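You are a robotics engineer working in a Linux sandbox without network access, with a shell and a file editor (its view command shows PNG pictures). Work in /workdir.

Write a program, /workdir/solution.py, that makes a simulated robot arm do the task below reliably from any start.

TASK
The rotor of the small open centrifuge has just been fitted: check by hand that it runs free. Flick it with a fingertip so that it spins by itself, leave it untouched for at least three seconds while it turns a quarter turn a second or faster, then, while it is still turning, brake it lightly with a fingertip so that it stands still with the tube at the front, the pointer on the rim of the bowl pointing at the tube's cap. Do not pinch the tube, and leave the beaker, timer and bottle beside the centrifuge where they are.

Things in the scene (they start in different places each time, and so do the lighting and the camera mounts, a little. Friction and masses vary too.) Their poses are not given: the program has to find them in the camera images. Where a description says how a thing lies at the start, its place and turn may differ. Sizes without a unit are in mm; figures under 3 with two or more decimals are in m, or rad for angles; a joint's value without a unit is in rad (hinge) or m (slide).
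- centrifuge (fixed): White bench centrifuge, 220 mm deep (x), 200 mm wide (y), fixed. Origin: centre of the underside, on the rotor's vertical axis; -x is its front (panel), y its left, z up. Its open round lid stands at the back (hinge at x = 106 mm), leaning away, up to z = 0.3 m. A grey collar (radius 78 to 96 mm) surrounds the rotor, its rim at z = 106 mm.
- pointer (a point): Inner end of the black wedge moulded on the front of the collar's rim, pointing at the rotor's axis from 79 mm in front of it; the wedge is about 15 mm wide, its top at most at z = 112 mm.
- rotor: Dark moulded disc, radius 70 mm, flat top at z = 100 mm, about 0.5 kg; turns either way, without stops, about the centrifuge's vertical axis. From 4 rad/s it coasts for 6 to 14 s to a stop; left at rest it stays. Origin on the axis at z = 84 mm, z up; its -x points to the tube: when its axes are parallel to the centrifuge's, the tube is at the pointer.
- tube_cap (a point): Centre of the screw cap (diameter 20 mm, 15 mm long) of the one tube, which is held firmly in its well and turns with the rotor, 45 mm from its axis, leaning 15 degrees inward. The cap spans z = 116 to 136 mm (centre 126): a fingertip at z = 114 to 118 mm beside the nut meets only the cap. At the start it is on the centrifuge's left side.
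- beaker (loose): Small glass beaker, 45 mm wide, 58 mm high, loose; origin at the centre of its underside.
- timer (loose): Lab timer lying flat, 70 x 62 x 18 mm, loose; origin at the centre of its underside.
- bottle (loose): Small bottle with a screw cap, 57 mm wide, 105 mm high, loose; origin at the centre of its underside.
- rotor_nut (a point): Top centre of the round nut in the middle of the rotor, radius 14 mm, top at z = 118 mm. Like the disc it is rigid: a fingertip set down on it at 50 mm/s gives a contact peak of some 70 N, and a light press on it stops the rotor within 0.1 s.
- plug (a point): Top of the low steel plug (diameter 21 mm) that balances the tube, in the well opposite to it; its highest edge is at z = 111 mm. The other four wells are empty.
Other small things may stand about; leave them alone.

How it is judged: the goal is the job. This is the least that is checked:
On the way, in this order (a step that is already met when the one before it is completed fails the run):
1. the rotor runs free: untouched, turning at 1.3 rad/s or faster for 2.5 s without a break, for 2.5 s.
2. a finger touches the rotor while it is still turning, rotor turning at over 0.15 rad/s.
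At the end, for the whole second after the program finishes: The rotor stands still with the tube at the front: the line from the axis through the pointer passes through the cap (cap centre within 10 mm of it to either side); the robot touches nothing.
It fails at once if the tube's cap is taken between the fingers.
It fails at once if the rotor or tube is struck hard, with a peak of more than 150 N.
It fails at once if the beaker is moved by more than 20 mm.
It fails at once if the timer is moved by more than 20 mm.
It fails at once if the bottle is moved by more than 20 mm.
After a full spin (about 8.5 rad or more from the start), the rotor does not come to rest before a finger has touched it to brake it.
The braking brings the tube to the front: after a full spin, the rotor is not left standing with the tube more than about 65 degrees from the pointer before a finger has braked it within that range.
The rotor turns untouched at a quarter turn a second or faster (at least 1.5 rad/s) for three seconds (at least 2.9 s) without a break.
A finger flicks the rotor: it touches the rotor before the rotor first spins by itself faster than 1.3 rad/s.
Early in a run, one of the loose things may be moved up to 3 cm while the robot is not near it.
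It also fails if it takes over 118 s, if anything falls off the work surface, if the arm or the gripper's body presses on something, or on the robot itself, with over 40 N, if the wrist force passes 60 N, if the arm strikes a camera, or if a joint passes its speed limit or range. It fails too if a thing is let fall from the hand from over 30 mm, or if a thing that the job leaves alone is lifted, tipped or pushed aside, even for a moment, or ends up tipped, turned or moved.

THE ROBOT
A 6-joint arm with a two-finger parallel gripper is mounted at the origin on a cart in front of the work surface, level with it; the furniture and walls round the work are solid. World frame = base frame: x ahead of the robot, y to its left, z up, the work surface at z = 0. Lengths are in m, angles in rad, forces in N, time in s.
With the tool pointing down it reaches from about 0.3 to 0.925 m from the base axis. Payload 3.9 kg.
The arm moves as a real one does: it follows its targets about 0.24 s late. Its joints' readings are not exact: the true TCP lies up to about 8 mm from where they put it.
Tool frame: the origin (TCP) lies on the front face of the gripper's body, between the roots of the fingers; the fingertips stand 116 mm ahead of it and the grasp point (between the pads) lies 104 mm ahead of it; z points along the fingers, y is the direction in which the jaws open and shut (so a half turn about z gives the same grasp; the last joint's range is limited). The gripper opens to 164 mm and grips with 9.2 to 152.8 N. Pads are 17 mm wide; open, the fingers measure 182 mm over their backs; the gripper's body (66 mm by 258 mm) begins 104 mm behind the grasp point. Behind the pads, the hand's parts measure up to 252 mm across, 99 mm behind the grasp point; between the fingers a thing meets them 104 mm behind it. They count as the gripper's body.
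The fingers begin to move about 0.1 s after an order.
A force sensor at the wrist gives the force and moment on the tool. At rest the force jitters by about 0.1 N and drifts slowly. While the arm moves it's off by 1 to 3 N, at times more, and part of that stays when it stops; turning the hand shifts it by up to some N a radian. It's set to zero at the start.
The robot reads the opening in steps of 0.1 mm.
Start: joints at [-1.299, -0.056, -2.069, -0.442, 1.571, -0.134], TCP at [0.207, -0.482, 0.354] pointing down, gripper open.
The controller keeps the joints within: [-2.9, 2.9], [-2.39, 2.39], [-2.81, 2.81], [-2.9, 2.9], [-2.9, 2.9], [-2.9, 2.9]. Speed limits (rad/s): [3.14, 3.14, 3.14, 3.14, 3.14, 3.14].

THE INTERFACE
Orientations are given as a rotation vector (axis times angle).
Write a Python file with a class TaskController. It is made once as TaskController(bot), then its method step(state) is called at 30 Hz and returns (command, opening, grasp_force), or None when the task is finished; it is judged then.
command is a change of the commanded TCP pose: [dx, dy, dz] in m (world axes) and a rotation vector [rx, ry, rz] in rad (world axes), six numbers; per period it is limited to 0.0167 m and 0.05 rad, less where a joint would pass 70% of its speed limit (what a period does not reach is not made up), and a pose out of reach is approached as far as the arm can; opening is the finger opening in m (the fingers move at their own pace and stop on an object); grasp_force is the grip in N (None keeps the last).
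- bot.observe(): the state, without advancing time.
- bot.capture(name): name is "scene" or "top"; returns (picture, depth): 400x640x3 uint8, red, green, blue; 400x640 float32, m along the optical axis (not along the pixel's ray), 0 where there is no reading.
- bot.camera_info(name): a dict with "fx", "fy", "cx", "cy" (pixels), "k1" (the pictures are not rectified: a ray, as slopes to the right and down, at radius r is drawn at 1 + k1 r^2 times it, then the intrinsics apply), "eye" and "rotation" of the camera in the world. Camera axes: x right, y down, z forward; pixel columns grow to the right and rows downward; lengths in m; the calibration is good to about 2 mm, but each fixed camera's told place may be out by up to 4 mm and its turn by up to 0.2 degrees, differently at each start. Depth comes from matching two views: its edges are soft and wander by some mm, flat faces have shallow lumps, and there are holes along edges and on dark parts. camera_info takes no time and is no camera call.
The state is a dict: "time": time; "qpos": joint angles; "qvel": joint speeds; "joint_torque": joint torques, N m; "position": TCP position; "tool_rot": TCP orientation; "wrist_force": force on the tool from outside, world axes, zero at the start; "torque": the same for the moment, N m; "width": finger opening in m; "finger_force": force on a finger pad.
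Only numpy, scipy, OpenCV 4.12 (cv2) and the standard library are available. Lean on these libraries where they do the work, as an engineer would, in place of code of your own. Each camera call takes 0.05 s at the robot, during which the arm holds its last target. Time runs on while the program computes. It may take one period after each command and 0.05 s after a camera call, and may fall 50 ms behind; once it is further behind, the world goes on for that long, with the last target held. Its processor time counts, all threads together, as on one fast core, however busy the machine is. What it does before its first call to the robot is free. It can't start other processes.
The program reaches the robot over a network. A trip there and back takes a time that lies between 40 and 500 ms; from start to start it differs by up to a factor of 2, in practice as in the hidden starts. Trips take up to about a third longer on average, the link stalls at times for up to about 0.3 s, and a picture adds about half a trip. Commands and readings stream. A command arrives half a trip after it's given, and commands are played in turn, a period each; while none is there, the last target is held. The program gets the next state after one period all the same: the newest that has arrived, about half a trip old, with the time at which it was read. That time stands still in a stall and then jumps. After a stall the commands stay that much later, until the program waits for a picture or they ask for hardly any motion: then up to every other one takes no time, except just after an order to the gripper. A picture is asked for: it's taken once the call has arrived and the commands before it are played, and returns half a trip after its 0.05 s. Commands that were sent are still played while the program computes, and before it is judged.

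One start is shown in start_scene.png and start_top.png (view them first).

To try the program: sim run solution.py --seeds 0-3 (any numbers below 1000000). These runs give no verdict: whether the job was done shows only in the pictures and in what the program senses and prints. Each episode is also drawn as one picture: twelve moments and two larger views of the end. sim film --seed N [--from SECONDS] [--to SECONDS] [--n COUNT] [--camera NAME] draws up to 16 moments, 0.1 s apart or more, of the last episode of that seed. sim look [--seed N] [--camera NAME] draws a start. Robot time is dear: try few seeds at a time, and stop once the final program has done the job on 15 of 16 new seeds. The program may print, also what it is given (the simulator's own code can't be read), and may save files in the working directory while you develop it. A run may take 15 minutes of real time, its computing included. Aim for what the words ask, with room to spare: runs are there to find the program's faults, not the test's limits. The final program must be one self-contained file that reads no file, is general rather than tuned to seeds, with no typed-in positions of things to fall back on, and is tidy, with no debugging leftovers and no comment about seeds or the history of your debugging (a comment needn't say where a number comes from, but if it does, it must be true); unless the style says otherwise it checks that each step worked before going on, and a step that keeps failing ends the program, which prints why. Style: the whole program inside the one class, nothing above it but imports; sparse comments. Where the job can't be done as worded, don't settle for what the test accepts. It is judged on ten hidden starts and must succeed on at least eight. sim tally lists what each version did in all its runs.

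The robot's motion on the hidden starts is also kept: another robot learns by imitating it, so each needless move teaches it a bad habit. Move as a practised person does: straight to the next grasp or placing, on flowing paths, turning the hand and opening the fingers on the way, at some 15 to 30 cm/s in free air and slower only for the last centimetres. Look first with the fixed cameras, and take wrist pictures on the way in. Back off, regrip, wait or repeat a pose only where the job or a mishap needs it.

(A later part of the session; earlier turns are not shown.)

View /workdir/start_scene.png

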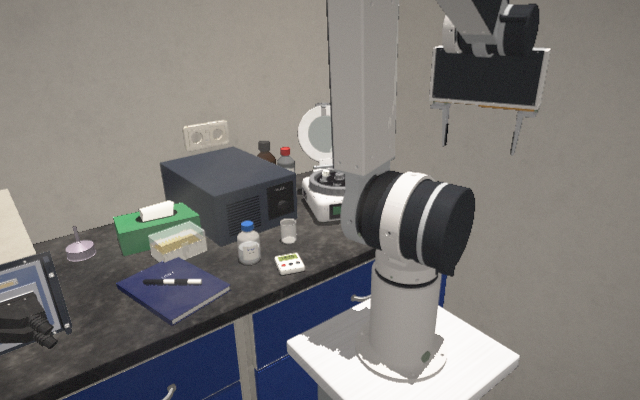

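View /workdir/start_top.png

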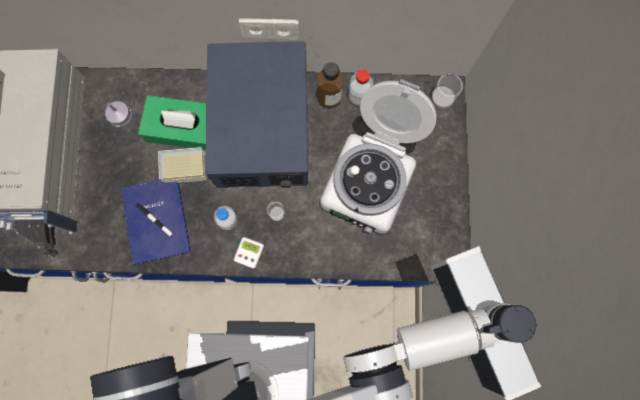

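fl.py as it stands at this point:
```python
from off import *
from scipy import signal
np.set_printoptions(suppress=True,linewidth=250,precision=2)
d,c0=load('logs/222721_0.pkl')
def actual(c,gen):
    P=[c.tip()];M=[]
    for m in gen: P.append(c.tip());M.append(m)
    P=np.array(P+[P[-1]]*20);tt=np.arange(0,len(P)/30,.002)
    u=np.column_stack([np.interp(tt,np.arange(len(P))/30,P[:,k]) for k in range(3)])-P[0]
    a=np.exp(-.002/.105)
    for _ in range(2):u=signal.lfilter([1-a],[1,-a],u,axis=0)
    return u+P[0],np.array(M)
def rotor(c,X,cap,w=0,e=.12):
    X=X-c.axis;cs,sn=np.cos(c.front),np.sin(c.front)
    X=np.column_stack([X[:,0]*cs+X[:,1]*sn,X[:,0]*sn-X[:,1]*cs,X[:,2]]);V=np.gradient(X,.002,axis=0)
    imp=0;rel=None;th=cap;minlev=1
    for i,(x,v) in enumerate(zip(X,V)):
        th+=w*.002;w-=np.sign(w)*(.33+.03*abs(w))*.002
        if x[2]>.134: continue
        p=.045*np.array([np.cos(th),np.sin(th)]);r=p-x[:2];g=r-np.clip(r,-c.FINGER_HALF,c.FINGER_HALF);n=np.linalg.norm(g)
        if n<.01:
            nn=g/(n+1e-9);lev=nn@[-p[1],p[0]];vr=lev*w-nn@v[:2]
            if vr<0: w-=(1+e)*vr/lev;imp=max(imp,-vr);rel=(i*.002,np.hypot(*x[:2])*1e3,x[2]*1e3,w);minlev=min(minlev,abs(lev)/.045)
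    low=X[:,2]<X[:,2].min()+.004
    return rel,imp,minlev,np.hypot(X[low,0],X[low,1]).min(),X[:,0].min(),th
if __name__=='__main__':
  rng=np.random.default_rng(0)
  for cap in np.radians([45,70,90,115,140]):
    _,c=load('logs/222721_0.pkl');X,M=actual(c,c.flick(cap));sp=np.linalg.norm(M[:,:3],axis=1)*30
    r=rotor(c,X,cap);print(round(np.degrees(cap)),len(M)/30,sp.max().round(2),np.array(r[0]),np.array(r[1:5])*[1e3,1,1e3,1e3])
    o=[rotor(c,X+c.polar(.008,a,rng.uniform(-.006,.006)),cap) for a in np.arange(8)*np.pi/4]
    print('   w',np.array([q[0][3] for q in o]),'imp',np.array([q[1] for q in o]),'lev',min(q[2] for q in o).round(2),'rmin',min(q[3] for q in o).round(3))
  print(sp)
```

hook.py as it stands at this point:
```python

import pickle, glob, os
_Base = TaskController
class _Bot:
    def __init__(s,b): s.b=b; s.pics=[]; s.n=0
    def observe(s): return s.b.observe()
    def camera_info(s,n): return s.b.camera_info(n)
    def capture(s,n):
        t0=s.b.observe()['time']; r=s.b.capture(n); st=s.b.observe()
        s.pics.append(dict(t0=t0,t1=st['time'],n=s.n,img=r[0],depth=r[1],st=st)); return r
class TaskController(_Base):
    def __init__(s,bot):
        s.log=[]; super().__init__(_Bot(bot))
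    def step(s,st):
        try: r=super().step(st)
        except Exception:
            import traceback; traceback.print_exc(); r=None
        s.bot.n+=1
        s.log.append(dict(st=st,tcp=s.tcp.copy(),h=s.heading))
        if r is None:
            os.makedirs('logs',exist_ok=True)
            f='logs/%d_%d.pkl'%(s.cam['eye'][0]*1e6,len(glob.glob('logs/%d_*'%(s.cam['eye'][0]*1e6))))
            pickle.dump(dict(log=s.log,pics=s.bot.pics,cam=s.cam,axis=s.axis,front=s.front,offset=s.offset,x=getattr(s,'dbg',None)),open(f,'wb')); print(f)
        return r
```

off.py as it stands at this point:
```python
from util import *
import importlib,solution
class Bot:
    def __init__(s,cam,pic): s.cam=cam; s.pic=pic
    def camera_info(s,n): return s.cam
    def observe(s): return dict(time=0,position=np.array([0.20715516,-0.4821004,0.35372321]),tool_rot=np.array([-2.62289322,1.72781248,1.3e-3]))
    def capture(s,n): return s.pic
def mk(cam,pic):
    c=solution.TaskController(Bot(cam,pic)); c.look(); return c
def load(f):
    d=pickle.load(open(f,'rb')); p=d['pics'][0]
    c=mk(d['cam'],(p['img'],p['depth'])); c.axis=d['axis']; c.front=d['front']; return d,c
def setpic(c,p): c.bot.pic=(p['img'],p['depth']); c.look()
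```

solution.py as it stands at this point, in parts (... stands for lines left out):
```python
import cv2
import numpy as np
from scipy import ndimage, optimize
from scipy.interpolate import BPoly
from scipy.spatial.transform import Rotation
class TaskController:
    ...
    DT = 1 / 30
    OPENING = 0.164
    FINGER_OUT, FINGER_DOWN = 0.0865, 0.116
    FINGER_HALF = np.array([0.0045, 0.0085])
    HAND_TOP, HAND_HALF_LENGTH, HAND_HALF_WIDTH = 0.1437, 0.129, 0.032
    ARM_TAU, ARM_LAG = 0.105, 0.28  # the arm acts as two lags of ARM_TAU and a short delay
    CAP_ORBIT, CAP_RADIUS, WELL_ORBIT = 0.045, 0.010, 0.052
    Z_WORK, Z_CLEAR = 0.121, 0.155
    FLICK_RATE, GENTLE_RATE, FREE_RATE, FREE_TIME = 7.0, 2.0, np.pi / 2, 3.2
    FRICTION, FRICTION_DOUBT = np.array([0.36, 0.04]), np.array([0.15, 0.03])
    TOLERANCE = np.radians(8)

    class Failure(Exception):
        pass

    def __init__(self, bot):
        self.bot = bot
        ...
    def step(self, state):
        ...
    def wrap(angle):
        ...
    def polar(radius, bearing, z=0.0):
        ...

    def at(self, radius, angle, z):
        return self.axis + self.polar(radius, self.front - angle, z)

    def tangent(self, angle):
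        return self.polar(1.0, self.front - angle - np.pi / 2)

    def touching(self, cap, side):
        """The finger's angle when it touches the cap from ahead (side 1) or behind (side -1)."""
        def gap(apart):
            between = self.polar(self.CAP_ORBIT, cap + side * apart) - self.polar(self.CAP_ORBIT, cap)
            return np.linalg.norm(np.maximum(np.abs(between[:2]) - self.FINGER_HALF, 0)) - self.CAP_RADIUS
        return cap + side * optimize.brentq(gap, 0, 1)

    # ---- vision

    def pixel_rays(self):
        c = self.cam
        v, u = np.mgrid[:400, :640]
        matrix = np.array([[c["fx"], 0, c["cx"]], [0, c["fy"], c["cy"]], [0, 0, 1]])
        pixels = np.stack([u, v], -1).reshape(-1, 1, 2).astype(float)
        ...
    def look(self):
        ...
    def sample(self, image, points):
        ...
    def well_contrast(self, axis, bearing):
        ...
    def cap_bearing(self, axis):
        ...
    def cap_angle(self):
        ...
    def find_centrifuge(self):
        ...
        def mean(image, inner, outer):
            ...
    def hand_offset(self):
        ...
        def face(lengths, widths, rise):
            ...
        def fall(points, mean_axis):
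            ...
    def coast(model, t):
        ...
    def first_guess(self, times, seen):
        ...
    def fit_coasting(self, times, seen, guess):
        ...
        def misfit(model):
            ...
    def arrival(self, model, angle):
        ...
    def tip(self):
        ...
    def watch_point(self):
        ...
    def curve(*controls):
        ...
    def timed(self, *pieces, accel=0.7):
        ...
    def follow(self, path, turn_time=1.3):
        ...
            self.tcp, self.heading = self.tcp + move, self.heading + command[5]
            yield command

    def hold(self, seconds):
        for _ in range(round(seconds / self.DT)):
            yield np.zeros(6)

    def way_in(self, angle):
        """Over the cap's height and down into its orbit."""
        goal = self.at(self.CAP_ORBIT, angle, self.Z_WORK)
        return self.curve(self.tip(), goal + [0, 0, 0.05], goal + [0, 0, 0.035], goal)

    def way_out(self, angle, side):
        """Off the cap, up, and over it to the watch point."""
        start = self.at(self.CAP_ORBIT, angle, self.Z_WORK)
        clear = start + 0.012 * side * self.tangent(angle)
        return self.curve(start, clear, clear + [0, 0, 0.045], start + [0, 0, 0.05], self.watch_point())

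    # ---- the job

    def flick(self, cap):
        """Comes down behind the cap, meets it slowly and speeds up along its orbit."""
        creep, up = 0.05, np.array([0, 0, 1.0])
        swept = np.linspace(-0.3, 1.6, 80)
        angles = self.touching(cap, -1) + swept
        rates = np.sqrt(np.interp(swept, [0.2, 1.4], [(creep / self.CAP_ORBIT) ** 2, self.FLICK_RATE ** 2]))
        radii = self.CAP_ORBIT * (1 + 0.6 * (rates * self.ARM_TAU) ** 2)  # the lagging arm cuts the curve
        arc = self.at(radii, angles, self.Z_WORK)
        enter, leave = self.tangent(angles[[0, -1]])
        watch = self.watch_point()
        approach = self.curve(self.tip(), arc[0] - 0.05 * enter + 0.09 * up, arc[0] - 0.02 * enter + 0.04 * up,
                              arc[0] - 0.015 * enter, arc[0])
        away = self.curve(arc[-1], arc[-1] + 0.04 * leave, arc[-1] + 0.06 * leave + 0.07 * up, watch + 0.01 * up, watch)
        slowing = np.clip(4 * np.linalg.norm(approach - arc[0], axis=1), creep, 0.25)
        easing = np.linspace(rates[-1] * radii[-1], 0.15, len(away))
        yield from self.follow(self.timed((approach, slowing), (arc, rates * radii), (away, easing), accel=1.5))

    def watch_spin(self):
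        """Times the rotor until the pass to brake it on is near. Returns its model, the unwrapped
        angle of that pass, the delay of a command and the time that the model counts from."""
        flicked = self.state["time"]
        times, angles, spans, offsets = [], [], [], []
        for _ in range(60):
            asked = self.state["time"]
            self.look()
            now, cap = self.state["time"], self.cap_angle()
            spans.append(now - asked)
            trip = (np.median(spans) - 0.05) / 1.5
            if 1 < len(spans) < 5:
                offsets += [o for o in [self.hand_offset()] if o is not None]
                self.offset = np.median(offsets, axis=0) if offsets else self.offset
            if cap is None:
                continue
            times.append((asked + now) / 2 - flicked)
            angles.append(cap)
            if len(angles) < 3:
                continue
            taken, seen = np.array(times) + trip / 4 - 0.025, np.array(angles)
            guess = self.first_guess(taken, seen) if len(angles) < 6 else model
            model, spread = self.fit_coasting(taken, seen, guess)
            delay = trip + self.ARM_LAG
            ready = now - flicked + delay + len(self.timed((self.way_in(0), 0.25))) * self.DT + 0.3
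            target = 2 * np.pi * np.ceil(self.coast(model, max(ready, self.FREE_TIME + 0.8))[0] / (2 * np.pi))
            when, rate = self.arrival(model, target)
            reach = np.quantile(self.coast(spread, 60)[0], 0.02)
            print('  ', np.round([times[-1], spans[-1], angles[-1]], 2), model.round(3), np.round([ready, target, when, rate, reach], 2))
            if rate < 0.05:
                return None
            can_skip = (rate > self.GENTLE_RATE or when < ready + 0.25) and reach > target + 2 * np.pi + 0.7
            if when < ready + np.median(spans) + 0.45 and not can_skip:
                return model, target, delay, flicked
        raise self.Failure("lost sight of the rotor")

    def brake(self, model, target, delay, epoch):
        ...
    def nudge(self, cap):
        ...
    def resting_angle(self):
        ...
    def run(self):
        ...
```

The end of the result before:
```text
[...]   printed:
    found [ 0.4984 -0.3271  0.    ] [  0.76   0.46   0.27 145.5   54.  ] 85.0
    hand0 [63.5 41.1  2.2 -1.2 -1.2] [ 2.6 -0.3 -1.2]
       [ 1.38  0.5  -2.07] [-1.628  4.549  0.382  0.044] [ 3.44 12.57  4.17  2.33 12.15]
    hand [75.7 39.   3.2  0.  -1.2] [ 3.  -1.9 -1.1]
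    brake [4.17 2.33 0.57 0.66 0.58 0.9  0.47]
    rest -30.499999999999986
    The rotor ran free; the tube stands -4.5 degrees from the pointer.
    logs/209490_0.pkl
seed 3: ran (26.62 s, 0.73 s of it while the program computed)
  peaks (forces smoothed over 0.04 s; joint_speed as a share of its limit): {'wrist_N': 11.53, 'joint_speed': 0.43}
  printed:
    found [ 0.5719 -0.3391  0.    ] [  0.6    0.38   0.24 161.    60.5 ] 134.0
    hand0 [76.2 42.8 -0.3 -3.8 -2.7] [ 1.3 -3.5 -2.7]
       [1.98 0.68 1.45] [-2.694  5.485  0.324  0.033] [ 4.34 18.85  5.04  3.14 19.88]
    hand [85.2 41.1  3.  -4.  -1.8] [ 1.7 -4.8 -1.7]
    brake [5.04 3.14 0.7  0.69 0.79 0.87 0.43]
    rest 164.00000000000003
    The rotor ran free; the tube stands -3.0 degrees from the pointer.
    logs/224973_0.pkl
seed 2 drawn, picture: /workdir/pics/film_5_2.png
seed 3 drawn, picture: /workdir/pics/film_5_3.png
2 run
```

```bash
cd /workdir; cat > an6.py <<'E'
from off import *
import sys
np.set_printoptions(suppress=True,linewidth=250,precision=2)
def tipang(c,st,off):
    j=-R.from_rotvec(st['tool_rot']).as_matrix()[:,1];p=st['position']+j*.0865-[0,0,.116]+off-c.axis
    return np.hypot(*p[:2])*1e3,np.degrees(c.wrap(c.front-np.arctan2(p[1],p[0]))),p[2]*1e3
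if __name__=='__main__':
  for f in sys.argv[1:]:
    d,c=load(f);x=d['x'];L=d['log'];print(f,x)
    for q in d['pics']:
        setpic(c,q);a=c.cap_angle();print('pic',q['n'],q['t0'],q['t1'],a and round(np.degrees(a),1),np.array(c.q))
    last=0
    for i,l in enumerate(L):
        st=l['st'];r=tipang(c,st,d['offset'])
        if r[2]<140 and st['time']>last and i<x['n']+130:
            m=c.coast(x['model'],st['time']-x['epoch'])
            print(i,round(st['time'],2),np.array(r),'cap',round(np.degrees(c.wrap(m[0]))),st['wrist_force'].round(1),st['torque'])
        last=st['time']
E
python3 an6.py logs/209490_0.pkl logs/224973_0.pkl
```

```text
logs/209490_0.pkl {'model': array([-1.63,  4.55,  0.38,  0.04]), 'target': np.float64(12.566370614359172), 'epoch': 4.0917, 'stop': 0.4236726055719956, 'give': np.float64(0.5739152295007495), 'n': 99, 'when': np.float64(4.17), 'rate': np.float64(2.3347880737518736)}
pic 0 0.0 0.55 84.5 [ 0.46  0.26 -0.17]
pic 99 4.0917 4.5917 -20.5 [0.41 0.51 0.  ]
pic 99 4.5917 5.2167 127.5 [ 0.43  0.05 -0.29]
pic 99 5.2167 5.7167 -118.5 [ 0.44  0.15 -0.24]
pic 205 9.2667 9.85 -30.5 [0.41 0.49 0.  ]
pic 205 9.85 10.375 -30.5 [0.44 0.51 0.  ]
pic 354 15.3083 15.8833 12.5 [0.42 0.49 0.  ]
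pic 354 15.8833 16.45 12.5 [0.46 0.49 0.  ]
pic 492 21.0417 21.625 -5.5 [0.4  0.49 0.  ]
pic 492 21.625 22.0917 -4.5 [0.45 0.49 0.  ]
58 2.7 [ 43.71  26.62 138.59] cap -129 [-0.4 -0.1 -0.6] [ 0.06 -0.01  0.  ]
59 2.73 [ 43.62  28.84 136.39] cap -119 [ 0.9  0.9 -1.6] [ 0.04 -0.   -0.  ]
60 2.77 [ 43.51  31.38 133.86] cap -106 [-0.1  1.3 -1.3] [ 0.03  0.01 -0.  ]
61 2.81 [ 43.43  33.29 132.01] cap -96 [-1.1 -0.2 -1.4] [ 0.03  0.01 -0.  ]
62 2.84 [ 43.34  35.14 130.3 ] cap -86 [-0.5  0.  -1.1] [0.01 0.02 0.  ]
63 2.88 [ 43.27  36.98 128.75] cap -76 [-0.4 -0.1 -0.1] [-0.03 -0.03 -0.  ]
64 2.88 [ 43.28  37.41 128.37] cap -73 [-0.9  0.1 -0.2] [-0.02 -0.01  0.  ]
65 2.89 [ 43.29  37.85 127.97] cap -70 [-1.   0.3 -0.4] [-0.02  0.    0.01]
66 2.92 [ 43.46  39.5  126.38] cap -60 [-0.6  0.6 -0.4] [-0.    0.02  0.01]
67 2.96 [ 43.65  41.16 124.9 ] cap -50 [-0.8 -0.3 -0.6] [0.04 0.06 0.01]
68 2.99 [ 43.69  42.99 123.84] cap -40 [-0.2 -0.4 -0.6] [0.02 0.06 0.  ]
69 3.08 [ 43.35  48.82 122.58] cap -13 [-0.2  0.  -0.3] [0.01 0.02 0.01]
70 3.12 [ 43.23  51.04 122.36] cap -3 [-0.1  0.1 -0.1] [0.01 0.03 0.01]
71 3.15 [ 43.14  53.28 122.2 ] cap 6 [ 0.2 -0.4  0.4] [0.   0.02 0.01]
72 3.17 [ 43.1   54.4  122.13] cap 11 [ 0.1 -0.2  0.1] [0.01 0.02 0.01]
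73 3.2 [ 43.05  56.65 122.03] cap 21 [-0.7 -0.5  0.2] [ 0.01  0.02 -0.  ]
74 3.23 [ 43.01  58.88 121.94] cap 31 [ 0.  -1.5 -0.4] [0.01 0.02 0.  ]
75 3.27 [ 42.99  61.13 121.87] cap 40 [-0.6 -0.4 -0.3] [0.   0.03 0.01]
76 3.32 [ 42.93  64.42 121.76] cap 55 [ 0.1 -0.8 -0. ] [0.01 0.03 0.01]
77 3.35 [ 42.95  66.74 121.8 ] cap 64 [ 0.3 -0.8  0.5] [0.01 0.03 0.01]
78 3.38 [ 42.98  69.12 121.87] cap 74 [-0.8 -0.2  0.3] [0.   0.05 0.  ]
79 3.42 [ 43.08  71.7  121.97] cap 83 [-0.9  0.1  0.3] [0.03 0.08 0.01]
80 3.45 [ 43.26  74.61 122.08] cap 93 [-1.2  0.7  0.3] [0.02 0.1  0.  ]
81 3.48 [ 43.53  77.92 122.09] cap 102 [-1.6  0.7  0.2] [ 0.05  0.13 -0.  ]
82 3.52 [ 43.88  81.83 122.05] cap 111 [-0.5  1.8  0.7] [0.09 0.13 0.  ]
83 3.56 [ 44.38  87.82 121.99] cap 123 [-0.5  2.1 -0.3] [0.17 0.14 0.  ]
84 3.59 [ 44.64  93.54 121.88] cap 132 [-9.6 -0.5  1.8] [-0.31  2.02 -0.48]
85 3.62 [ 45.15 100.31 121.8 ] cap 141 [-1.7  0.  -0.6] [0.19 0.14 0.  ]
86 3.66 [ 46.01 108.13 122.03] cap 151 [-0.2  1.8 -0.2] [ 0.34 -0.03 -0.  ]
87 3.69 [ 46.68 116.74 122.27] cap 160 [1.  1.3 0.7] [ 0.28 -0.16  0.01]
88 3.73 [ 47.13 125.99 122.65] cap 169 [ 1.1  0.5 -0.1] [ 0.19 -0.22  0.02]
89 3.76 [ 47.53 135.61 123.45] cap 178 [ 1.8  1.8 -1.1] [ 0.1  -0.26  0.01]
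90 3.79 [ 47.99 145.36 124.96] cap -173 [ 1.5  0.6 -1.3] [ 0.01 -0.27  0.01]
91 3.83 [ 48.49 155.01 127.28] cap -164 [ 2.5 -0.2 -0.8] [-0.06 -0.29  0.01]
92 3.86 [ 49.02 164.43 130.23] cap -155 [ 2.8 -1.7  1.9] [-0.13 -0.34  0.01]
93 3.89 [ 49.4  173.61 133.44] cap -146 [ 2.2 -0.6  0.1] [-0.16 -0.25  0.  ]
94 3.92 [  49.64 -177.34  137.  ] cap -137 [ 2.5 -0.2  0.7] [-0.17 -0.2   0.  ]
143 7.2 [ 46.71 -19.14 138.79] cap -157 [ 0.9  0.2 -0.5] [ 0.09 -0.05  0.01]
144 7.22 [ 46.41 -17.99 137.23] cap -154 [ 0.5  0.7 -0.6] [ 0.07 -0.04  0.01]
145 7.23 [ 46.18 -16.94 135.74] cap -151 [ 0.1  0.4 -0.1] [ 0.07 -0.02  0.01]
146 7.27 [ 45.83 -15.16 133.08] cap -146 [ 0.2 -0.8  0.6] [ 0.06 -0.01  0.01]
147 7.3 [ 45.58 -13.75 130.84] cap -141 [0.5 0.  0. ] [ 0.06 -0.    0.  ]
148 7.33 [ 45.38 -12.66 129.  ] cap -135 [-0.5  0.4 -1. ] [ 0.04 -0.    0.01]
149 7.36 [ 45.27 -12.02 127.84] cap -131 [-0.3  0.5 -0.2] [ 0.04 -0.    0.01]
150 7.39 [ 45.15 -11.34 126.57] cap -126 [-0.5  0.1 -0.6] [0.02 0.01 0.  ]
151 7.42 [ 45.05 -10.82 125.55] cap -121 [-0.3 -0.9 -0.5] [0.02 0.01 0.  ]
152 7.46 [ 44.98 -10.42 124.73] cap -115 [ 0.1 -0.4 -0.3] [0.01 0.   0.  ]
153 7.48 [ 44.94 -10.19 124.23] cap -112 [-0.  -0.3 -0.2] [0.01 0.02 0.01]
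154 7.51 [ 44.91  -9.99 123.81] cap -108 [ 0.2 -0.2 -0.5] [0.02 0.01 0.01]
155 7.54 [ 44.87  -9.78 123.35] cap -103 [-0.3 -0.1 -0.1] [0.01 0.01 0.01]
156 7.58 [ 44.85  -9.62 122.98] cap -97 [-0.  -0.4  0.2] [0.01 0.02 0.  ]
157 7.61 [ 44.83  -9.48 122.69] cap -92 [-0.1 -0.5  0.5] [-0.    0.02  0.02]
158 7.68 [ 44.79  -8.68 122.24] cap -81 [-0.4 -1.2  0.1] [-0.04  0.04  0.01]
159 7.72 [ 44.75  -7.87 122.1 ] cap -76 [-0.6 -0.9 -0.5] [-0.04  0.05  0.02]
160 7.76 [ 44.68  -6.43 121.96] cap -70 [-1.2 -0.6 -0.5] [-0.03  0.05  0.01]
161 7.79 [ 44.66  -4.59 121.76] cap -65 [-0.6  0.8 -0.5] [ 0.09 -0.01  0.02]
162 7.83 [ 44.58  -2.99 121.69] cap -60 [-1.1 -1.2  0.4] [-0.02  0.03  0.01]
163 7.86 [ 44.5   -1.25 121.67] cap -55 [-1.1 -0.6  0.1] [0.01 0.02 0.  ]
164 7.89 [ 44.5    0.48 121.6 ] cap -50 [-0.9 -1.2  0.4] [0.   0.02 0.01]
165 7.92 [ 44.56   2.24 121.46] cap -46 [-0.7 -0.7  0.6] [0.   0.02 0.01]
166 7.96 [ 44.68   4.04 121.24] cap -41 [-0.9 -0.6  0.4] [-0.01  0.03  0.  ]
167 7.99 [ 44.87   5.94 120.93] cap -36 [-1.3  0.2  0.4] [-0.01  0.05  0.01]
168 8.03 [ 45.01   7.95 120.68] cap -31 [-0.9 -0.3  0.1] [ 0.02  0.07 -0.  ]
169 8.06 [ 44.99  10.07 120.6 ] cap -27 [-0.8  0.   0.6] [0.02 0.06 0.01]
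170 8.09 [ 44.9   12.21 120.66] cap -22 [-0.5  0.2  1.2] [0.02 0.02 0.  ]
171 8.12 [ 44.79  14.26 120.75] cap -17 [0.2 0.2 0.9] [ 0.03 -0.    0.  ]
172 8.15 [ 44.73  15.67 120.84] cap -14 [ 0.1 -0.7  0.4] [ 0.03 -0.02  0.01]
173 8.18 [ 44.68  17.32 120.94] cap -9 [ 0.  -0.6  0.5] [ 0.02 -0.02  0.01]
174 8.22 [ 44.66  18.72 121.04] cap -5 [-0.3 -0.3 -0.1] [ 0.02 -0.01  0.01]
175 8.25 [ 44.67  19.86 121.1 ] cap 0 [-0.   0.2 -0. ] [ 0.02 -0.01  0.  ]
176 8.28 [ 44.67  20.58 121.16] cap 3 [-0.5 -0.2 -0. ] [ 0.01 -0.    0.01]
177 8.31 [ 44.68  21.34 121.2 ] cap 7 [-0.2  0.2 -0.3] [ 0.03 -0.01  0.01]
178 8.34 [ 44.7   21.94 121.25] cap 12 [-0.1 -0.1  0.1] [0.02 0.   0.01]
179 8.38 [ 44.71  22.42 121.28] cap 16 [-0.4 -0.2 -0.2] [0.01 0.   0.01]
180 8.42 [ 44.72  22.88 121.32] cap 21 [ 0.  -0.4 -0. ] [0.01 0.   0.  ]
181 8.45 [ 44.72  23.15 121.35] cap 26 [ 0.2 -0.6 -0.2] [0.01 0.01 0.  ]
182 8.48 [ 44.72  23.37 121.37] cap 30 [ 0.2 -0.5 -0.1] [0.01 0.02 0.01]
183 8.52 [ 44.72  23.53 121.39] cap 34 [-0.1 -0.5  0. ] [0.01 0.02 0.01]
184 8.55 [ 44.72  23.66 121.41] cap 38 [ 0.  -0.3 -0.2] [0.01 0.01 0.01]
185 8.58 [ 44.71  23.76 121.43] cap 43 [-0.1 -0.5 -0.3] [0.   0.02 0.  ]
186 8.62 [ 44.72  23.84 121.43] cap 47 [-0.3 -0.5 -0.3] [0.   0.02 0.01]
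187 8.65 [ 44.71  23.93 121.45] cap 51 [-0.2 -0.5 -0.1] [-0.01  0.04  0.  ]
188 8.67 [ 44.71  24.   121.46] cap 53 [-0.3 -0.4 -0.2] [-0.01  0.05  0.01]
190 8.69 [ 44.69  24.17 121.5 ] cap 56 [-0.4 -0.7 -0.5] [-0.02  0.05  0.01]
191 8.72 [ 44.63  24.58 121.72] cap 60 [ 0.1 -0.6 -1.3] [-0.01  0.07  0.  ]
192 8.76 [ 44.53  25.25 122.07] cap 64 [-0.  -0.5 -0.3] [-0.03  0.04  0.01]
193 8.79 [ 44.53  26.08 122.4 ] cap 68 [-0.2 -0.8 -0.4] [-0.02  0.03  0.01]
194 8.83 [ 44.67  27.24 123.35] cap 73 [-0.7 -0.9 -1.2] [0.01 0.03 0.01]
195 8.87 [ 44.73  28.17 124.83] cap 77 [-0.3 -0.1 -1.2] [ 0.03  0.01 -0.01]
196 8.9 [ 44.69  28.94 127.04] cap 81 [ 0.3  0.7 -1.1] [ 0.06 -0.03  0.01]
197 9.0 [ 43.39  27.91 137.08] cap 92 [-0.5  1.4 -0. ] [ 0.17 -0.13  0.  ]
logs/224973_0.pkl {'model': array([-2.69,  5.49,  0.32,  0.03]), 'target': np.float64(18.84955592153876), 'epoch': 4.4333, 'stop': 0.4236726055719956, 'give': np.float64(0.7), 'n': 103, 'when': np.float64(5.04), 'rate': np.float64(3.140659396416636)}
pic 0 0.1 0.7583 134.0 [ 0.38  0.06 -0.32]
pic 103 4.4333 5.2417 6.0 [0.39 0.26 0.  ]
pic 103 5.2417 6.075 -132.0 [ 0.38  0.03 -0.38]
pic 103 6.075 6.7583 83.0 [ 0.37  0.18 -0.19]
pic 207 10.25 11.0083 -135.0 [ 0.37  0.01 -0.37]
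pic 207 11.0083 11.5917 -164.0 [ 0.39  0.   -0.38]
pic 207 11.5917 12.4667 175.0 [ 0.39  0.   -0.38]
pic 207 12.4667 13.1917 165.0 [ 0.39  0.   -0.38]
pic 207 13.1917 13.95 164.0 [ 0.37  0.   -0.37]
pic 495 23.55 24.275 -3.0 [0.38 0.26 0.  ]
pic 495 24.275 24.8833 -3.0 [0.39 0.26 0.  ]
72 3.43 [ 43.35  73.61 138.37] cap -123 [-1.   0.2  0.1] [ 0.02 -0.02  0.  ]
73 3.47 [ 43.46  76.01 136.27] cap -112 [-0.1 -0.  -0.5] [ 0.02 -0.01  0.  ]
75 3.5 [ 43.55  78.21 134.35] cap -100 [-0.3 -0.5 -0.2] [ 0.01 -0.    0.  ]
76 3.53 [ 43.61  80.25 132.57] cap -89 [-0.3  0.7 -0.5] [0.01 0.   0.01]
77 3.57 [ 43.65  82.2  130.92] cap -78 [-1.1  0.4  0.2] [0.01 0.01 0.  ]
78 3.6 [ 43.65  84.12 129.44] cap -66 [-0.5  0.  -0.1] [ 0.01  0.01 -0.01]
79 3.63 [ 43.66  86.02 128.12] cap -55 [ 0.3 -0.4 -0.8] [ 0.01  0.02 -0.01]
80 3.73 [ 43.63  91.44 125.51] cap -24 [ 0.1  0.2 -0.1] [0.01 0.03 0.  ]
81 3.76 [ 43.62  93.49 124.9 ] cap -13 [-0.   0.2 -0.2] [0.01 0.03 0.01]
82 3.79 [ 43.63  95.58 124.41] cap -2 [ 0.3  0.7 -0.3] [0.   0.03 0.01]
83 3.83 [ 43.64  97.68 124.02] cap 9 [ 0.5  0.2 -0.5] [0.   0.02 0.01]
84 3.85 [ 43.66  99.29 123.8 ] cap 17 [-0.5 -0.3 -0.5] [ 0.01  0.03 -0.  ]
85 3.88 [ 43.69 101.49 123.63] cap 28 [-0.3  0.4 -0.4] [ 0.01  0.03 -0.  ]
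86 3.92 [ 43.72 103.77 123.6 ] cap 39 [0.7 0.6 0.5] [0.02 0.02 0.  ]
87 3.95 [ 43.77 106.03 123.58] cap 50 [ 0.3 -0.   0.2] [-0.01  0.   -0.  ]
88 3.98 [ 43.82 108.19 123.48] cap 61 [ 0.3 -0.7  0.3] [-0.01  0.01 -0.01]
89 4.02 [ 43.92 110.26 123.3 ] cap 72 [ 0.2 -0.5  0.2] [0.09 0.16 0.01]
90 4.04 [ 44.   111.74 123.12] cap 80 [-2.5 -0.3  1. ] [-0.04  0.69 -0.1 ]
91 4.08 [ 44.11 113.86 123.05] cap 91 [-1.8 -1.6  1.1] [-0.39  0.3  -0.16]
92 4.11 [ 44.33 116.08 123.1 ] cap 102 [-1.6 -1.2  1.7] [-0.35  0.41 -0.18]
93 4.14 [ 44.5  118.37 123.05] cap 113 [-2.5 -1.4  1. ] [-0.44  0.67 -0.24]
94 4.17 [ 44.56 120.98 122.97] cap 123 [-4.2 -1.   2.3] [-0.56  1.06 -0.34]
95 4.21 [ 44.62 124.07 122.88] cap 134 [-5.1 -1.1  3.5] [-0.68  1.46 -0.45]
96 4.24 [ 44.75 127.81 122.82] cap 145 [-7.7 -1.5  4.3] [-0.73  1.88 -0.52]
98 4.27 [ 44.88 131.11 122.8 ] cap 153 [-8.7 -1.1  5.3] [-0.72  2.19 -0.58]
99 4.3 [ 45.17 136.24 122.79] cap 163 [-10.9  -0.5   7.1] [-0.61  2.63 -0.62]
100 4.33 [ 46.23 141.67 122.8 ] cap 174 [ 0.2  0.2 -1.4] [ 0.2  -0.    0.02]
101 4.37 [ 47.29 147.9  122.82] cap -175 [1.8 1.5 0. ] [ 0.31 -0.16  0.01]
102 4.4 [ 47.83 155.41 122.82] cap -165 [3.2 1.9 0. ] [ 0.24 -0.24 -0.  ]
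103 4.43 [ 48.04 163.74 122.83] cap -154 [1.8 5.3 1.3] [ 1.25 -0.19  0.33]
156 8.52 [ 47.3  -23.87 136.9 ] cap 178 [ 1.8  0.1 -0.2] [ 0.07 -0.01  0.  ]
157 8.55 [ 46.7  -22.12 134.06] cap -175 [ 1.   0.4 -1.1] [ 0.07 -0.   -0.  ]
158 8.58 [ 46.26 -20.77 131.63] cap -168 [ 0.7  0.2 -0.6] [0.05 0.   0.01]
159 8.62 [ 45.93 -19.73 129.6 ] cap -162 [ 0.1  0.1 -0.7] [0.04 0.   0.  ]
160 8.65 [ 45.68 -18.95 127.96] cap -155 [ 0.4  0.7 -0.3] [0.03 0.   0.  ]
161 8.69 [ 45.46 -18.23 126.35] cap -147 [ 0.2  0.3 -0.4] [ 0.02  0.01 -0.  ]
162 8.72 [ 45.33 -17.81 125.35] cap -140 [ 0.5  0.  -1. ] [0.01 0.02 0.  ]
163 8.76 [ 45.24 -17.49 124.56] cap -133 [-0.1  0.1 -0.6] [0.01 0.02 0.01]
164 8.79 [ 45.16 -17.25 123.94] cap -127 [-0.1 -0.1 -0.4] [ 0.    0.01 -0.01]
165 8.82 [ 45.1  -17.04 123.45] cap -120 [-0.4 -0.3 -0.5] [-0.02  0.02  0.01]
166 8.86 [ 45.05 -16.72 123.06] cap -114 [-0.1 -0.7 -0.5] [-0.05  0.02  0.  ]
167 8.93 [ 44.91 -15.16 122.46] cap -101 [ 0.3 -1.3  0.2] [-0.08  0.03 -0.  ]
168 8.96 [ 44.81 -13.76 121.99] cap -94 [ 1.  -1.  -0.3] [-0.08  0.02  0.01]
169 8.99 [ 44.76 -12.01 121.52] cap -88 [ 0.9 -0.8 -0.4] [-0.02  0.01  0.  ]
170 9.03 [ 44.72 -10.19 121.2 ] cap -81 [ 0.8 -0.1 -0.5] [-0.02  0.04 -0.01]
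171 9.06 [ 44.65  -8.33 121.06] cap -75 [ 0.2  0.1 -0.8] [-0.02  0.04 -0.  ]
172 9.07 [ 44.63  -7.84 121.04] cap -74 [ 0.3  0.  -0.4] [-0.03  0.04  0.01]
173 9.1 [ 44.52  -5.75 121.02] cap -67 [ 0.7  0.  -0.4] [0.06 0.05 0.03]
174 9.13 [ 44.39  -2.87 120.9 ] cap -61 [-0.4 -0.1 -1.7] [0.01 0.1  0.07]
175 9.17 [ 44.24  -0.55 121.  ] cap -55 [ 0.3 -0.3  0.5] [-0.04  0.06 -0.  ]
176 9.2 [ 44.05   2.07 121.14] cap -48 [-0.2 -0.5  0.2] [-0.03  0.05 -0.01]
177 9.23 [ 43.88   4.94 121.25] cap -42 [-0.1  0.  -0.5] [-0.02  0.05 -0.  ]
178 9.28 [ 43.75   8.6  121.32] cap -34 [-0.7 -0.5 -0.4] [ 0.02  0.02 -0.01]
179 9.31 [ 43.73  11.39 121.35] cap -28 [-0.5 -0.9  0.5] [ 0.04 -0.   -0.  ]
180 9.34 [ 43.77  13.86 121.38] cap -22 [-0.4 -0.   0.3] [ 0.05 -0.   -0.01]
181 9.38 [ 43.86  15.95 121.4 ] cap -16 [-0.7  0.4  0. ] [ 0.04 -0.    0.  ]
182 9.41 [ 43.97  17.68 121.41] cap -10 [-0.3 -0.1  0.1] [ 0.05 -0.02 -0.  ]
183 9.44 [ 44.09  19.06 121.43] cap -4 [-0.3  0.  -0. ] [0.03 0.01 0.  ]
184 9.47 [ 44.2   20.15 121.43] cap 2 [-0.1 -0.4  0. ] [ 0.02 -0.01 -0.01]
185 9.51 [ 44.3   21.01 121.44] cap 8 [ 0.5 -0.4  0.1] [0.02 0.   0.01]
186 9.54 [ 44.39  21.69 121.44] cap 14 [ 0.2 -0.3  0.1] [ 0.02  0.01 -0.  ]
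187 9.57 [ 44.45  22.2  121.45] cap 20 [ 0.2 -0.4  0.2] [ 0.01  0.01 -0.  ]
188 9.61 [ 44.52  22.62 121.44] cap 26 [-0.1 -0.3 -0. ] [0.   0.01 0.  ]
189 9.66 [ 44.57  23.05 121.46] cap 35 [-0.1 -0.3 -0.1] [0.   0.02 0.01]
190 9.69 [ 44.61  23.26 121.45] cap 40 [-0.  -0.5 -0. ] [-0.01  0.03 -0.01]
191 9.72 [ 44.64  23.47 121.45] cap 46 [-0.1 -0.4 -0.2] [-0.    0.02  0.  ]
192 9.76 [ 44.67  23.67 121.45] cap 52 [ 0.1 -0.3  0. ] [-0.    0.01 -0.01]
193 9.79 [ 44.7   23.85 121.45] cap 58 [-0.2 -0.2 -0.1] [-0.02  0.02 -0.01]
194 9.82 [ 44.74  24.09 121.45] cap 63 [-0.2 -0.6 -0.2] [-0.03  0.04  0.  ]
195 9.86 [ 44.8   24.48 121.5 ] cap 69 [-0.2 -0.7 -0.5] [-0.03  0.04 -0.01]
196 9.89 [ 44.97  25.05 121.63] cap 75 [-0.  -0.8 -0.4] [-0.05  0.04  0.  ]
197 9.93 [ 45.25  25.84 121.87] cap 80 [ 0.1 -0.6 -0.8] [-0.02  0.06 -0.01]
198 9.96 [ 45.44  26.77 122.62] cap 86 [-0.2 -0.6 -2. ] [0.01 0.05 0.  ]
199 9.99 [ 45.5   27.74 124.05] cap 92 [-0.1 -0.1 -3.1] [0.03 0.04 0.  ]
200 10.03 [ 45.41  28.59 126.21] cap 97 [-0.3  1.3 -2.2] [ 0.06 -0.01 -0.  ]
202 10.05 [ 45.24  29.   128.28] cap 101 [ 0.7  1.6 -2.2] [ 0.09 -0.03  0.  ]
203 10.08 [ 44.85  29.11 131.54] cap 107 [ 0.8  0.9 -1.8] [0.01 0.02 0.01]
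204 10.12 [ 44.25  28.53 135.22] cap 112 [ 0.4  2.4 -0.9] [ 0.19 -0.09 -0.01]
205 10.15 [ 43.39  26.78 139.04] cap 118 [ 0.7  2.  -0.8] [ 0.19 -0.1   0.01]
```

```bash
cd /workdir; python3 - <<'E'
s=open('solution.py').read()
def rep(a,b):
    global s
    assert s.count(a)==1,a
    s=s.replace(a,b)
a=s.index("    def touching");b=s.index("    # ---- vision")
s=s[:a]+'''    def beside(self, cap, side):
        """The fingertip's place when it touches the cap from ahead (side 1) or behind (side -1).
        The contact's normal is kept square to the radius there, or the grippy finger would wedge."""
        normal = side * self.tangent(cap + side * np.arcsin(self.CAP_RADIUS / self.CAP_ORBIT))
        frame = self.polar(1.0, self.front + np.array([0, np.pi / 2]))
        corner = (self.FINGER_HALF * np.tanh(4 * normal @ frame.T)) @ frame
        return self.at(self.CAP_ORBIT, cap, self.Z_WORK) + self.CAP_RADIUS * normal + corner

'''+s[b:]
rep("Z_WORK, Z_CLEAR = 0.121, 0.155","Z_WORK, Z_CLEAR = 0.118, 0.155")
a=s.index("    def way_in");b=s.index("    # ---- the job")
s=s[:a]+'''    def way_in(self, goal):
        """Over the cap's height and down into its orbit."""
        return self.curve(self.tip(), goal + [0, 0, 0.055], goal + [0, 0, 0.035], goal)

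    def way_out(self, side):
        """Off the cap at the pointer, up, and over it to the watch point."""
        start = self.tip()
        clear = start + 0.012 * side * self.tangent(0.0)
        return self.curve(start, clear, clear + [0, 0, 0.05], start + [0, 0, 0.055], self.watch_point())

'''+s[b:]
a=s.index("        swept = np.linspace(-0.3");b=s.index("        watch = self.watch_point()")
s=s[:a]+'''        swept = np.linspace(-0.2, self.SW, 80)
        rates = np.sqrt(np.interp(swept, [0.15, self.SW - 0.2], [(creep / self.CAP_ORBIT) ** 2, self.FLICK_RATE ** 2]))
        arc = self.beside(cap + swept, -1)
        widen = 1 + self.WD * (rates * self.ARM_TAU) ** 2  # the lagging arm cuts the curve
        arc[:, :2] = self.axis[:2] + (arc - self.axis)[:, :2] * widen[:, None]
        speeds = rates * np.linalg.norm(np.gradient(arc, swept, axis=0), axis=1)
        enter, leave = (v / np.linalg.norm(v) for v in (arc[1] - arc[0], arc[-1] - arc[-2]))
'''+s[b:]
rep("np.linspace(rates[-1] * radii[-1], 0.15","np.linspace(speeds[-1], 0.15")
rep("(arc, rates * radii)","(arc, speeds)")
rep("    TOLERANCE =","    SW, WD = 1.7, 0.6\n    TOLERANCE =")
rep("self.way_in(0), 0.25","self.way_in(self.beside(0.0, 1)), 0.25")
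open('solution.py','w').write(s)
E
cat > fl2.py <<'E'
from fl import *
def rotor(c,X,cap,w=0,e=.3):
    X=X-c.axis;cs,sn=np.cos(c.front),np.sin(c.front)
    X=np.column_stack([X[:,0]*cs+X[:,1]*sn,X[:,0]*sn-X[:,1]*cs,X[:,2]]);V=np.gradient(X,.002,axis=0)
    imp=0;th=cap;lo=hi=0
    for i,(x,v) in enumerate(zip(X,V)):
        th+=w*.002;w-=np.sign(w)*(.33+.03*abs(w))*.002
        if x[2]>.133: continue
        p=.045*np.array([np.cos(th),np.sin(th)]);r=p-x[:2];g=r-np.clip(r,-c.FINGER_HALF,c.FINGER_HALF);n=np.linalg.norm(g)
        if n<.01:
            nn=g/(n+1e-9);lev=nn@[-p[1],p[0]];vr=lev*w-nn@v[:2];q=p-.01*nn;dev=np.degrees(np.arcsin(nn@q/np.linalg.norm(q)))
            lo=min(lo,dev);hi=max(hi,dev)
            if vr<0: w-=(1+e)*vr/lev;imp=max(imp,-vr);wr=w
    return wr,imp*1e3,lo,hi
def test(**kw):
  print(kw)
  for cap in np.radians([45,70,90,115,140]):
    _,c=load('logs/222721_0.pkl')
    for k,v in kw.items(): setattr(c,k,v)
    X,M=actual(c,c.flick(cap));sp=np.linalg.norm(M[:,:3],axis=1)*30
    o=np.array([rotor(c,X+c.polar(.003,a,0),cap,e=e) for a in np.arange(6)*np.pi/3 for e in(.1,.5)])
    print(round(np.degrees(cap)),sp.max().round(2),np.array(rotor(c,X,cap)),'w',o[:,0].min().round(1),o[:,0].max().round(1),'imp',o[:,1].max().round(),'dev',o[:,2].min().round(),o[:,3].max().round(),'back',((X-c.axis)@c.polar(-1e3,c.front)).max().round())
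if __name__=='__main__':
  for kw in [dict(),dict(WD=.8),dict(WD=.4),dict(WD=.8,SW=2.0),dict(WD=.6,SW=2.1)]: test(**kw)
E
python3 fl2.py
```

```text
{}
45 0.4 [  5.82  51.38 -22.35  24.33] w 5.5 6.1 imp 62.0 dev -29.0 35.0 back 34.0
70 0.41 [  5.55  53.16 -16.35  23.33] w 5.0 6.3 imp 66.0 dev -24.0 35.0 back 41.0
90 0.43 [  5.37  49.63 -12.53  19.09] w 5.4 6.0 imp 59.0 dev -27.0 29.0 back 48.0
115 0.4 [  5.99  49.11 -19.11  12.66] w 5.6 6.4 imp 59.0 dev -30.0 24.0 back 47.0
140 0.4 [  6.    50.88 -18.28  17.18] w 5.4 6.8 imp 61.0 dev -28.0 29.0 back 45.0
{'WD': 0.8}
45 0.43 [  5.85  51.54 -25.51  13.41] w 5.5 6.1 imp 62.0 dev -32.0 23.0 back 35.0
70 0.44 [  5.31  53.26 -16.36  15.29] w 4.8 6.0 imp 66.0 dev -25.0 24.0 back 43.0
90 0.46 [  5.59  49.68 -25.52  15.17] w 5.2 6.0 imp 61.0 dev -37.0 23.0 back 51.0
115 0.42 [  5.81  49.43 -27.65  12.66] w 5.4 6.2 imp 59.0 dev -38.0 23.0 back 50.0
140 0.43 [  5.64  50.95 -22.48   5.53] w 5.1 6.3 imp 62.0 dev -31.0 18.0 back 47.0
{'WD': 0.4}
45 0.36 [  5.66  51.19 -18.58  37.93] w 5.2 6.1 imp 61.0 dev -26.0 51.0 back 33.0
70 0.37 [  5.9   53.03 -16.12  35.82] w 5.2 6.8 imp 65.0 dev -22.0 52.0 back 39.0
90 0.4 [  5.72  49.33 -12.53  24.83] w 5.1 6.5 imp 59.0 dev -15.0 41.0 back 45.0
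115 0.37 [ 6.18 48.79 -9.   18.74] w 5.8 6.6 imp 58.0 dev -20.0 26.0 back 43.0
140 0.37 [  6.47  50.52 -12.13  29.05] w 5.7 7.6 imp 60.0 dev -24.0 40.0 back 42.0
{'WD': 0.8, 'SW': 2.0}
45 0.44 [  6.09  50.94 -23.8   17.25] w 5.6 6.6 imp 59.0 dev -31.0 27.0 back 41.0
70 0.47 [  5.46  52.91 -15.65  16.6 ] w 5.2 6.1 imp 64.0 dev -27.0 26.0 back 49.0
90 0.44 [  5.85  49.22 -25.54  16.  ] w 5.6 6.4 imp 58.0 dev -35.0 24.0 back 52.0
115 0.43 [  6.17  48.72 -24.74  12.47] w 5.6 6.7 imp 57.0 dev -35.0 23.0 back 47.0
140 0.44 [  5.9   50.33 -20.57   8.31] w 5.4 6.6 imp 59.0 dev -30.0 23.0 back 47.0
{'WD': 0.6, 'SW': 2.1}
45 0.4 [  6.28  50.38 -20.73  28.8 ] w 5.7 7.0 imp 59.0 dev -28.0 42.0 back 40.0
70 0.43 [  5.88  52.15 -14.19  23.57] w 5.2 6.7 imp 62.0 dev -23.0 36.0 back 48.0
90 0.4 [  6.11  48.8  -14.87  19.36] w 5.8 6.6 imp 57.0 dev -25.0 29.0 back 46.0
115 0.4 [  6.54  48.29 -16.6   20.7 ] w 5.9 7.4 imp 58.0 dev -28.0 32.0 back 43.0
140 0.42 [  6.33  49.87 -16.41  20.8 ] w 5.7 7.3 imp 58.0 dev -26.0 38.0 back 44.0
```

```bash
cd /workdir; sed -i 's/SW, WD = 1.7, 0.6/SW, WD = 2.0, 0.72/; s/FREE_TIME = 7.0,/FREE_TIME = 7.3,/' solution.py
cat > exp.py <<'E'

_S=TaskController
class TaskController(_S):
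    def run(self):
        self.look(); self.find_centrifuge(); cap=self.cap_angle(); self.offset=self.hand_offset()
        self.dbg=[]
        for stop,dr,gentle in [(0,0,3.3),(0,0,2.0),(-0.22,0,3.3),(0,-.005,3.3),(0,.005,3.3),(0,0,3.3)]:
            if self.state['time']>96: break
            self.GENTLE_RATE=gentle
            yield from self.flick(cap)
            plan=self.watch_spin()
            if plan:
                model,target,delay,epoch=plan
                when,rate=self.arrival(model,target+stop)
                p=self.beside(stop,1)+self.polar(dr,self.front-stop)
                wi=self.timed((self.way_in(p),.25))
                spare=epoch+when-self.state['time']-delay-len(wi)*self.DT
                yield from self.hold(spare-.8)
                yield from self.follow(wi)
                yield from self.hold(min(spare,.8)+.8)
                yield from self.follow(self.timed((self.way_out(1),.25)))
            cap=self.resting_angle()
            if plan:
                back=(stop-cap+.3)%(2*np.pi)-.3
                self.dbg.append((epoch+when,model,epoch))
                print('TRIAL',stop,dr,'t',round(epoch+when,2),'rate',round(rate,2),'back',np.degrees(back).round(),'e',(np.sqrt(2*abs(back)*model[2])/rate).round(2),self.offset*1e3)
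E
cat solution.py exp.py hook.py > dev.py; sim run dev.py --seeds 2
```

```text
seed 2: stopped at 67.83 s: the program stopped with an error, or used up its computing time (67.83 s, 0.59 s of it while the program computed)
  peaks (forces smoothed over 0.04 s; joint_speed as a share of its limit): {'wrist_N': 4.49, 'joint_speed': 0.54}
  printed:
    Traceback (most recent call last):
      File "/workdir/dev.py", line 463, in step
        pickle.dump(dict(log=s.log,pics=s.bot.pics,cam=s.cam,axis=s.axis,front=s.front,offset=s.offset,x=getattr(s,'dbg',None)),open(f,'wb')); print(f)
        ~~~~~~~~~~~^^^^^^^^^^^^^^^^^^^^^^^^^^^^^^^^^^^^^^^^^^^^^^^^^^^^^^^^^^^^^^^^^^^^^^^^^^^^^^^^^^^^^^^^^^^^^^^^^^^^^^^^^^^^^^^^^^^^^^^^^^
    OSError: [Errno 27] File too large
       [ 1.3   0.49 -2.87] [-1.483  3.998  0.365  0.041] [ 3.42 12.57  5.15  1.54 10.09]
       [ 1.77  0.46 -1.18] [-1.531  4.058  0.335  0.037] [ 3.87 12.57  4.74  1.95 11.47]
    TRIAL 0 0 t 8.91 rate 1.95 back 43.0 e 0.37 [ 2.67841011 -1.84082027 -1.04308944]
       [ 1.45  0.49 -1.44] [2.631 6.057 0.352 0.038] [ 3.57 25.13  4.74  3.52 25.6 ]
       [1.96 0.53 1.21] [2.567 6.106 0.343 0.036] [ 4.11 25.13  4.64  3.7  28.4 ]
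    TRIAL 0 0 t 18.52 rate 3.7 back 59.0 e 0.23 [ 2.40794858 -1.20998405  1.36263052]
       [ 1.37  0.5  -2.43] [2.419 5.759 0.346 0.037] [ 3.53 25.13  5.16  3.13 23.65]
       [1.85 0.47 0.08] [2.355 5.858 0.328 0.033] [ 3.98 25.13  4.91  3.49 27.15]
    TRIAL -0.22 0 t 29.05 rate 3.52 back 73.0 e 0.26 [ 2.67841011 -1.49318716 -0.82377769]
       [1.4  0.51 3.12] [1.642 5.754 0.365 0.041] [ 3.57 25.13  5.61  2.74 22.12]
       [ 1.93  0.53 -0.62] [1.629 5.772 0.36  0.04 ] [ 4.1  25.13  5.53  2.84 24.26]
       [2.52 0.67 2.66] [1.539 5.737 0.269 0.021] [ 4.77 25.13  4.91  3.91 31.15]
    TRIAL 0 -0.005 t 40.18 rate 3.91 back 124.0 e 0.28 [ 2.67841011 -1.69921871 -0.52552765]
       [1.35 0.48 1.46] [-0.149  6.067  0.363  0.041] [ 3.48 25.13  5.67  2.98 21.92]
       [ 1.87  0.58 -2.28] [-0.123  6.012  0.375  0.043] [ 4.07 25.13  5.89  2.71 23.19]
       [2.39 0.47 0.03] [-0.067  6.012  0.402  0.049] [ 4.52 25.13  6.21  2.29 23.05]
       [2.88 0.51 2.17] [-0.059  6.005  0.398  0.048] [ 5.02 25.13  6.17  2.34 24.58]
       [ 3.43  0.59 -1.88] [-0.056  5.976  0.387  0.046] [ 5.62 25.13  6.09  2.47 26.38]
    TRIAL 0 0.005 t 53.38 rate 2.47 back 70.0 e 0.4 [ 2.88444166 -1.69921871 -1.1344218 ]
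       [1.3  0.49 3.1 ] [2.179 5.662 0.35  0.038] [ 3.42 25.13  5.43  2.89 22.38]
       [ 1.81  0.52 -0.67] [2.112 5.726 0.339 0.036] [ 3.96 25.13  5.26  3.12 25.28]
       [2.35 0.54 1.89] [2.069 5.731 0.319 0.032] [ 4.51 25.13  5.1   3.38 27.57]
    TRIAL 0 0 t 64.19 rate 3.38 back 72.0 e 0.27 [ 2.88444166 -1.84082027 -0.85080526]
seed 2 drawn, picture: /workdir/pics/film_6_2.png
1 run
```

```bash
cd /workdir; rm -f logs/209490_1.pkl; python3 - <<'E'
s=open('hook.py').read()
s=s.replace("img=r[0],depth=r[1],st=st","z=zlib.compress(pickle.dumps(crop(r,len(s.pics)==0))),st=st").replace("import pickle, glob, os","import pickle, glob, os, zlib\ndef crop(r,full):\n    p=r[0].copy();d=r[1].copy()\n    if not full:\n        for a in (p,d): a[:100]=0;a[300:]=0;a[:,:300]=0;a[:,520:]=0\n    return p,d")
open('hook.py','w').write(s)
s=open('off.py').read()
s=s.replace("d=pickle.load(open(f,'rb')); p=","d=pickle.load(open(f,'rb'))\n    import zlib\n    for q in d['pics']:\n        if 'z' in q: q['img'],q['depth']=pickle.loads(zlib.decompress(q['z']))\n    p=")
open('off.py','w').write(s)
E
cat > exp.py <<'E'

_S=TaskController
class TaskController(_S):
    def run(self):
        self.look(); self.find_centrifuge(); cap=self.cap_angle(); self.offset=self.hand_offset(); print(self.offset*1e3)
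        yield from self.follow(self.timed((self.curve(self.tip(),self.watch_point()),.25)))
        yield from self.hold(.3)
        self.look(); self.offset=self.hand_offset(); print(self.offset*1e3)
        top=self.at(0,0,.118)
        yield from self.follow(self.timed((self.way_in(top+[0,0,.004]),.2)))
        yield from self.hold(1)
        f0=self.state['wrist_force'].copy()
        for i in range(300):
            yield from self.follow([self.tip()-[0,0,.0015/30]])
            if self.state['wrist_force'][2]-f0[2]>4: break
        for k in range(3):
            yield from self.hold(1.2)
            print('cmd',self.tip()[2]*1e3,'read',(self.state['position'][2]-.116+self.offset[2])*1e3,self.state['wrist_force']-f0)
            if self.state['wrist_force'][2]-f0[2]>25: break
            yield from self.follow([self.tip()-[0,0,.0004]])
        yield from self.follow(self.timed((self.curve(self.tip(),self.tip()+[0,0,.06],self.watch_point()),.25)))
        cap=self.resting_angle()
        for goal,rate in [(0.5,.4),(0,.15),(0.35,.15),(0,.08),(.35,.08),(0,.25),(.35,.25)]:
            side=np.sign(cap-goal)
            a=np.linspace(cap+side*.12,goal,60)
            push=self.beside(a,side)
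            yield from self.follow(self.timed((self.way_in(push[0]),.2),(push,rate*.045)))
            yield from self.hold(.4)
            yield from self.follow(self.timed((self.way_out(side),.25)))
            c0=cap;cap=self.resting_angle()
            print('push',np.degrees([c0,goal,cap]).round(1),rate,'over',np.degrees(-side*(cap-goal)).round(1))
E
cat solution.py exp.py hook.py > dev.py; sim run dev.py --seeds 4
```

```text
seed 4: ran (71.35 s, 0.13 s of it while the program computed)
  peaks (forces smoothed over 0.04 s; joint_speed as a share of its limit): {'wrist_N': 41.9, 'joint_speed': 0.52}
  printed:
    [-5.1231513   2.42452486  1.21554683]
    [-7.79966287  0.644406    3.16977367]
    cmd 113.20000000000095 read 114.56018811719389 [-14.6749777    9.6395656   18.16293381]
    cmd 112.80000000000094 read 114.46424491880812 [-19.5979608   13.34393589  24.29498515]
    cmd 112.40000000000093 read 114.36833976192338 [-24.29980451  16.68344402  30.20087556]
    push [84.  28.6 17. ] 0.4 over 11.6
    push [17.  0. -5.] 0.15 over 5.0
    push [-5.  20.1 25. ] 0.15 over 4.9
    push [25.  0.  2.] 0.08 over -2.0
    push [ 2.  20.1 19. ] 0.08 over -1.1
    push [ 19.   0. -13.] 0.25 over 13.0
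    push [-13.   20.1  24. ] 0.25 over 3.9
    logs/226751_0.pkl
seed 4 drawn, picture: /workdir/pics/film_7_4.png
1 run
```

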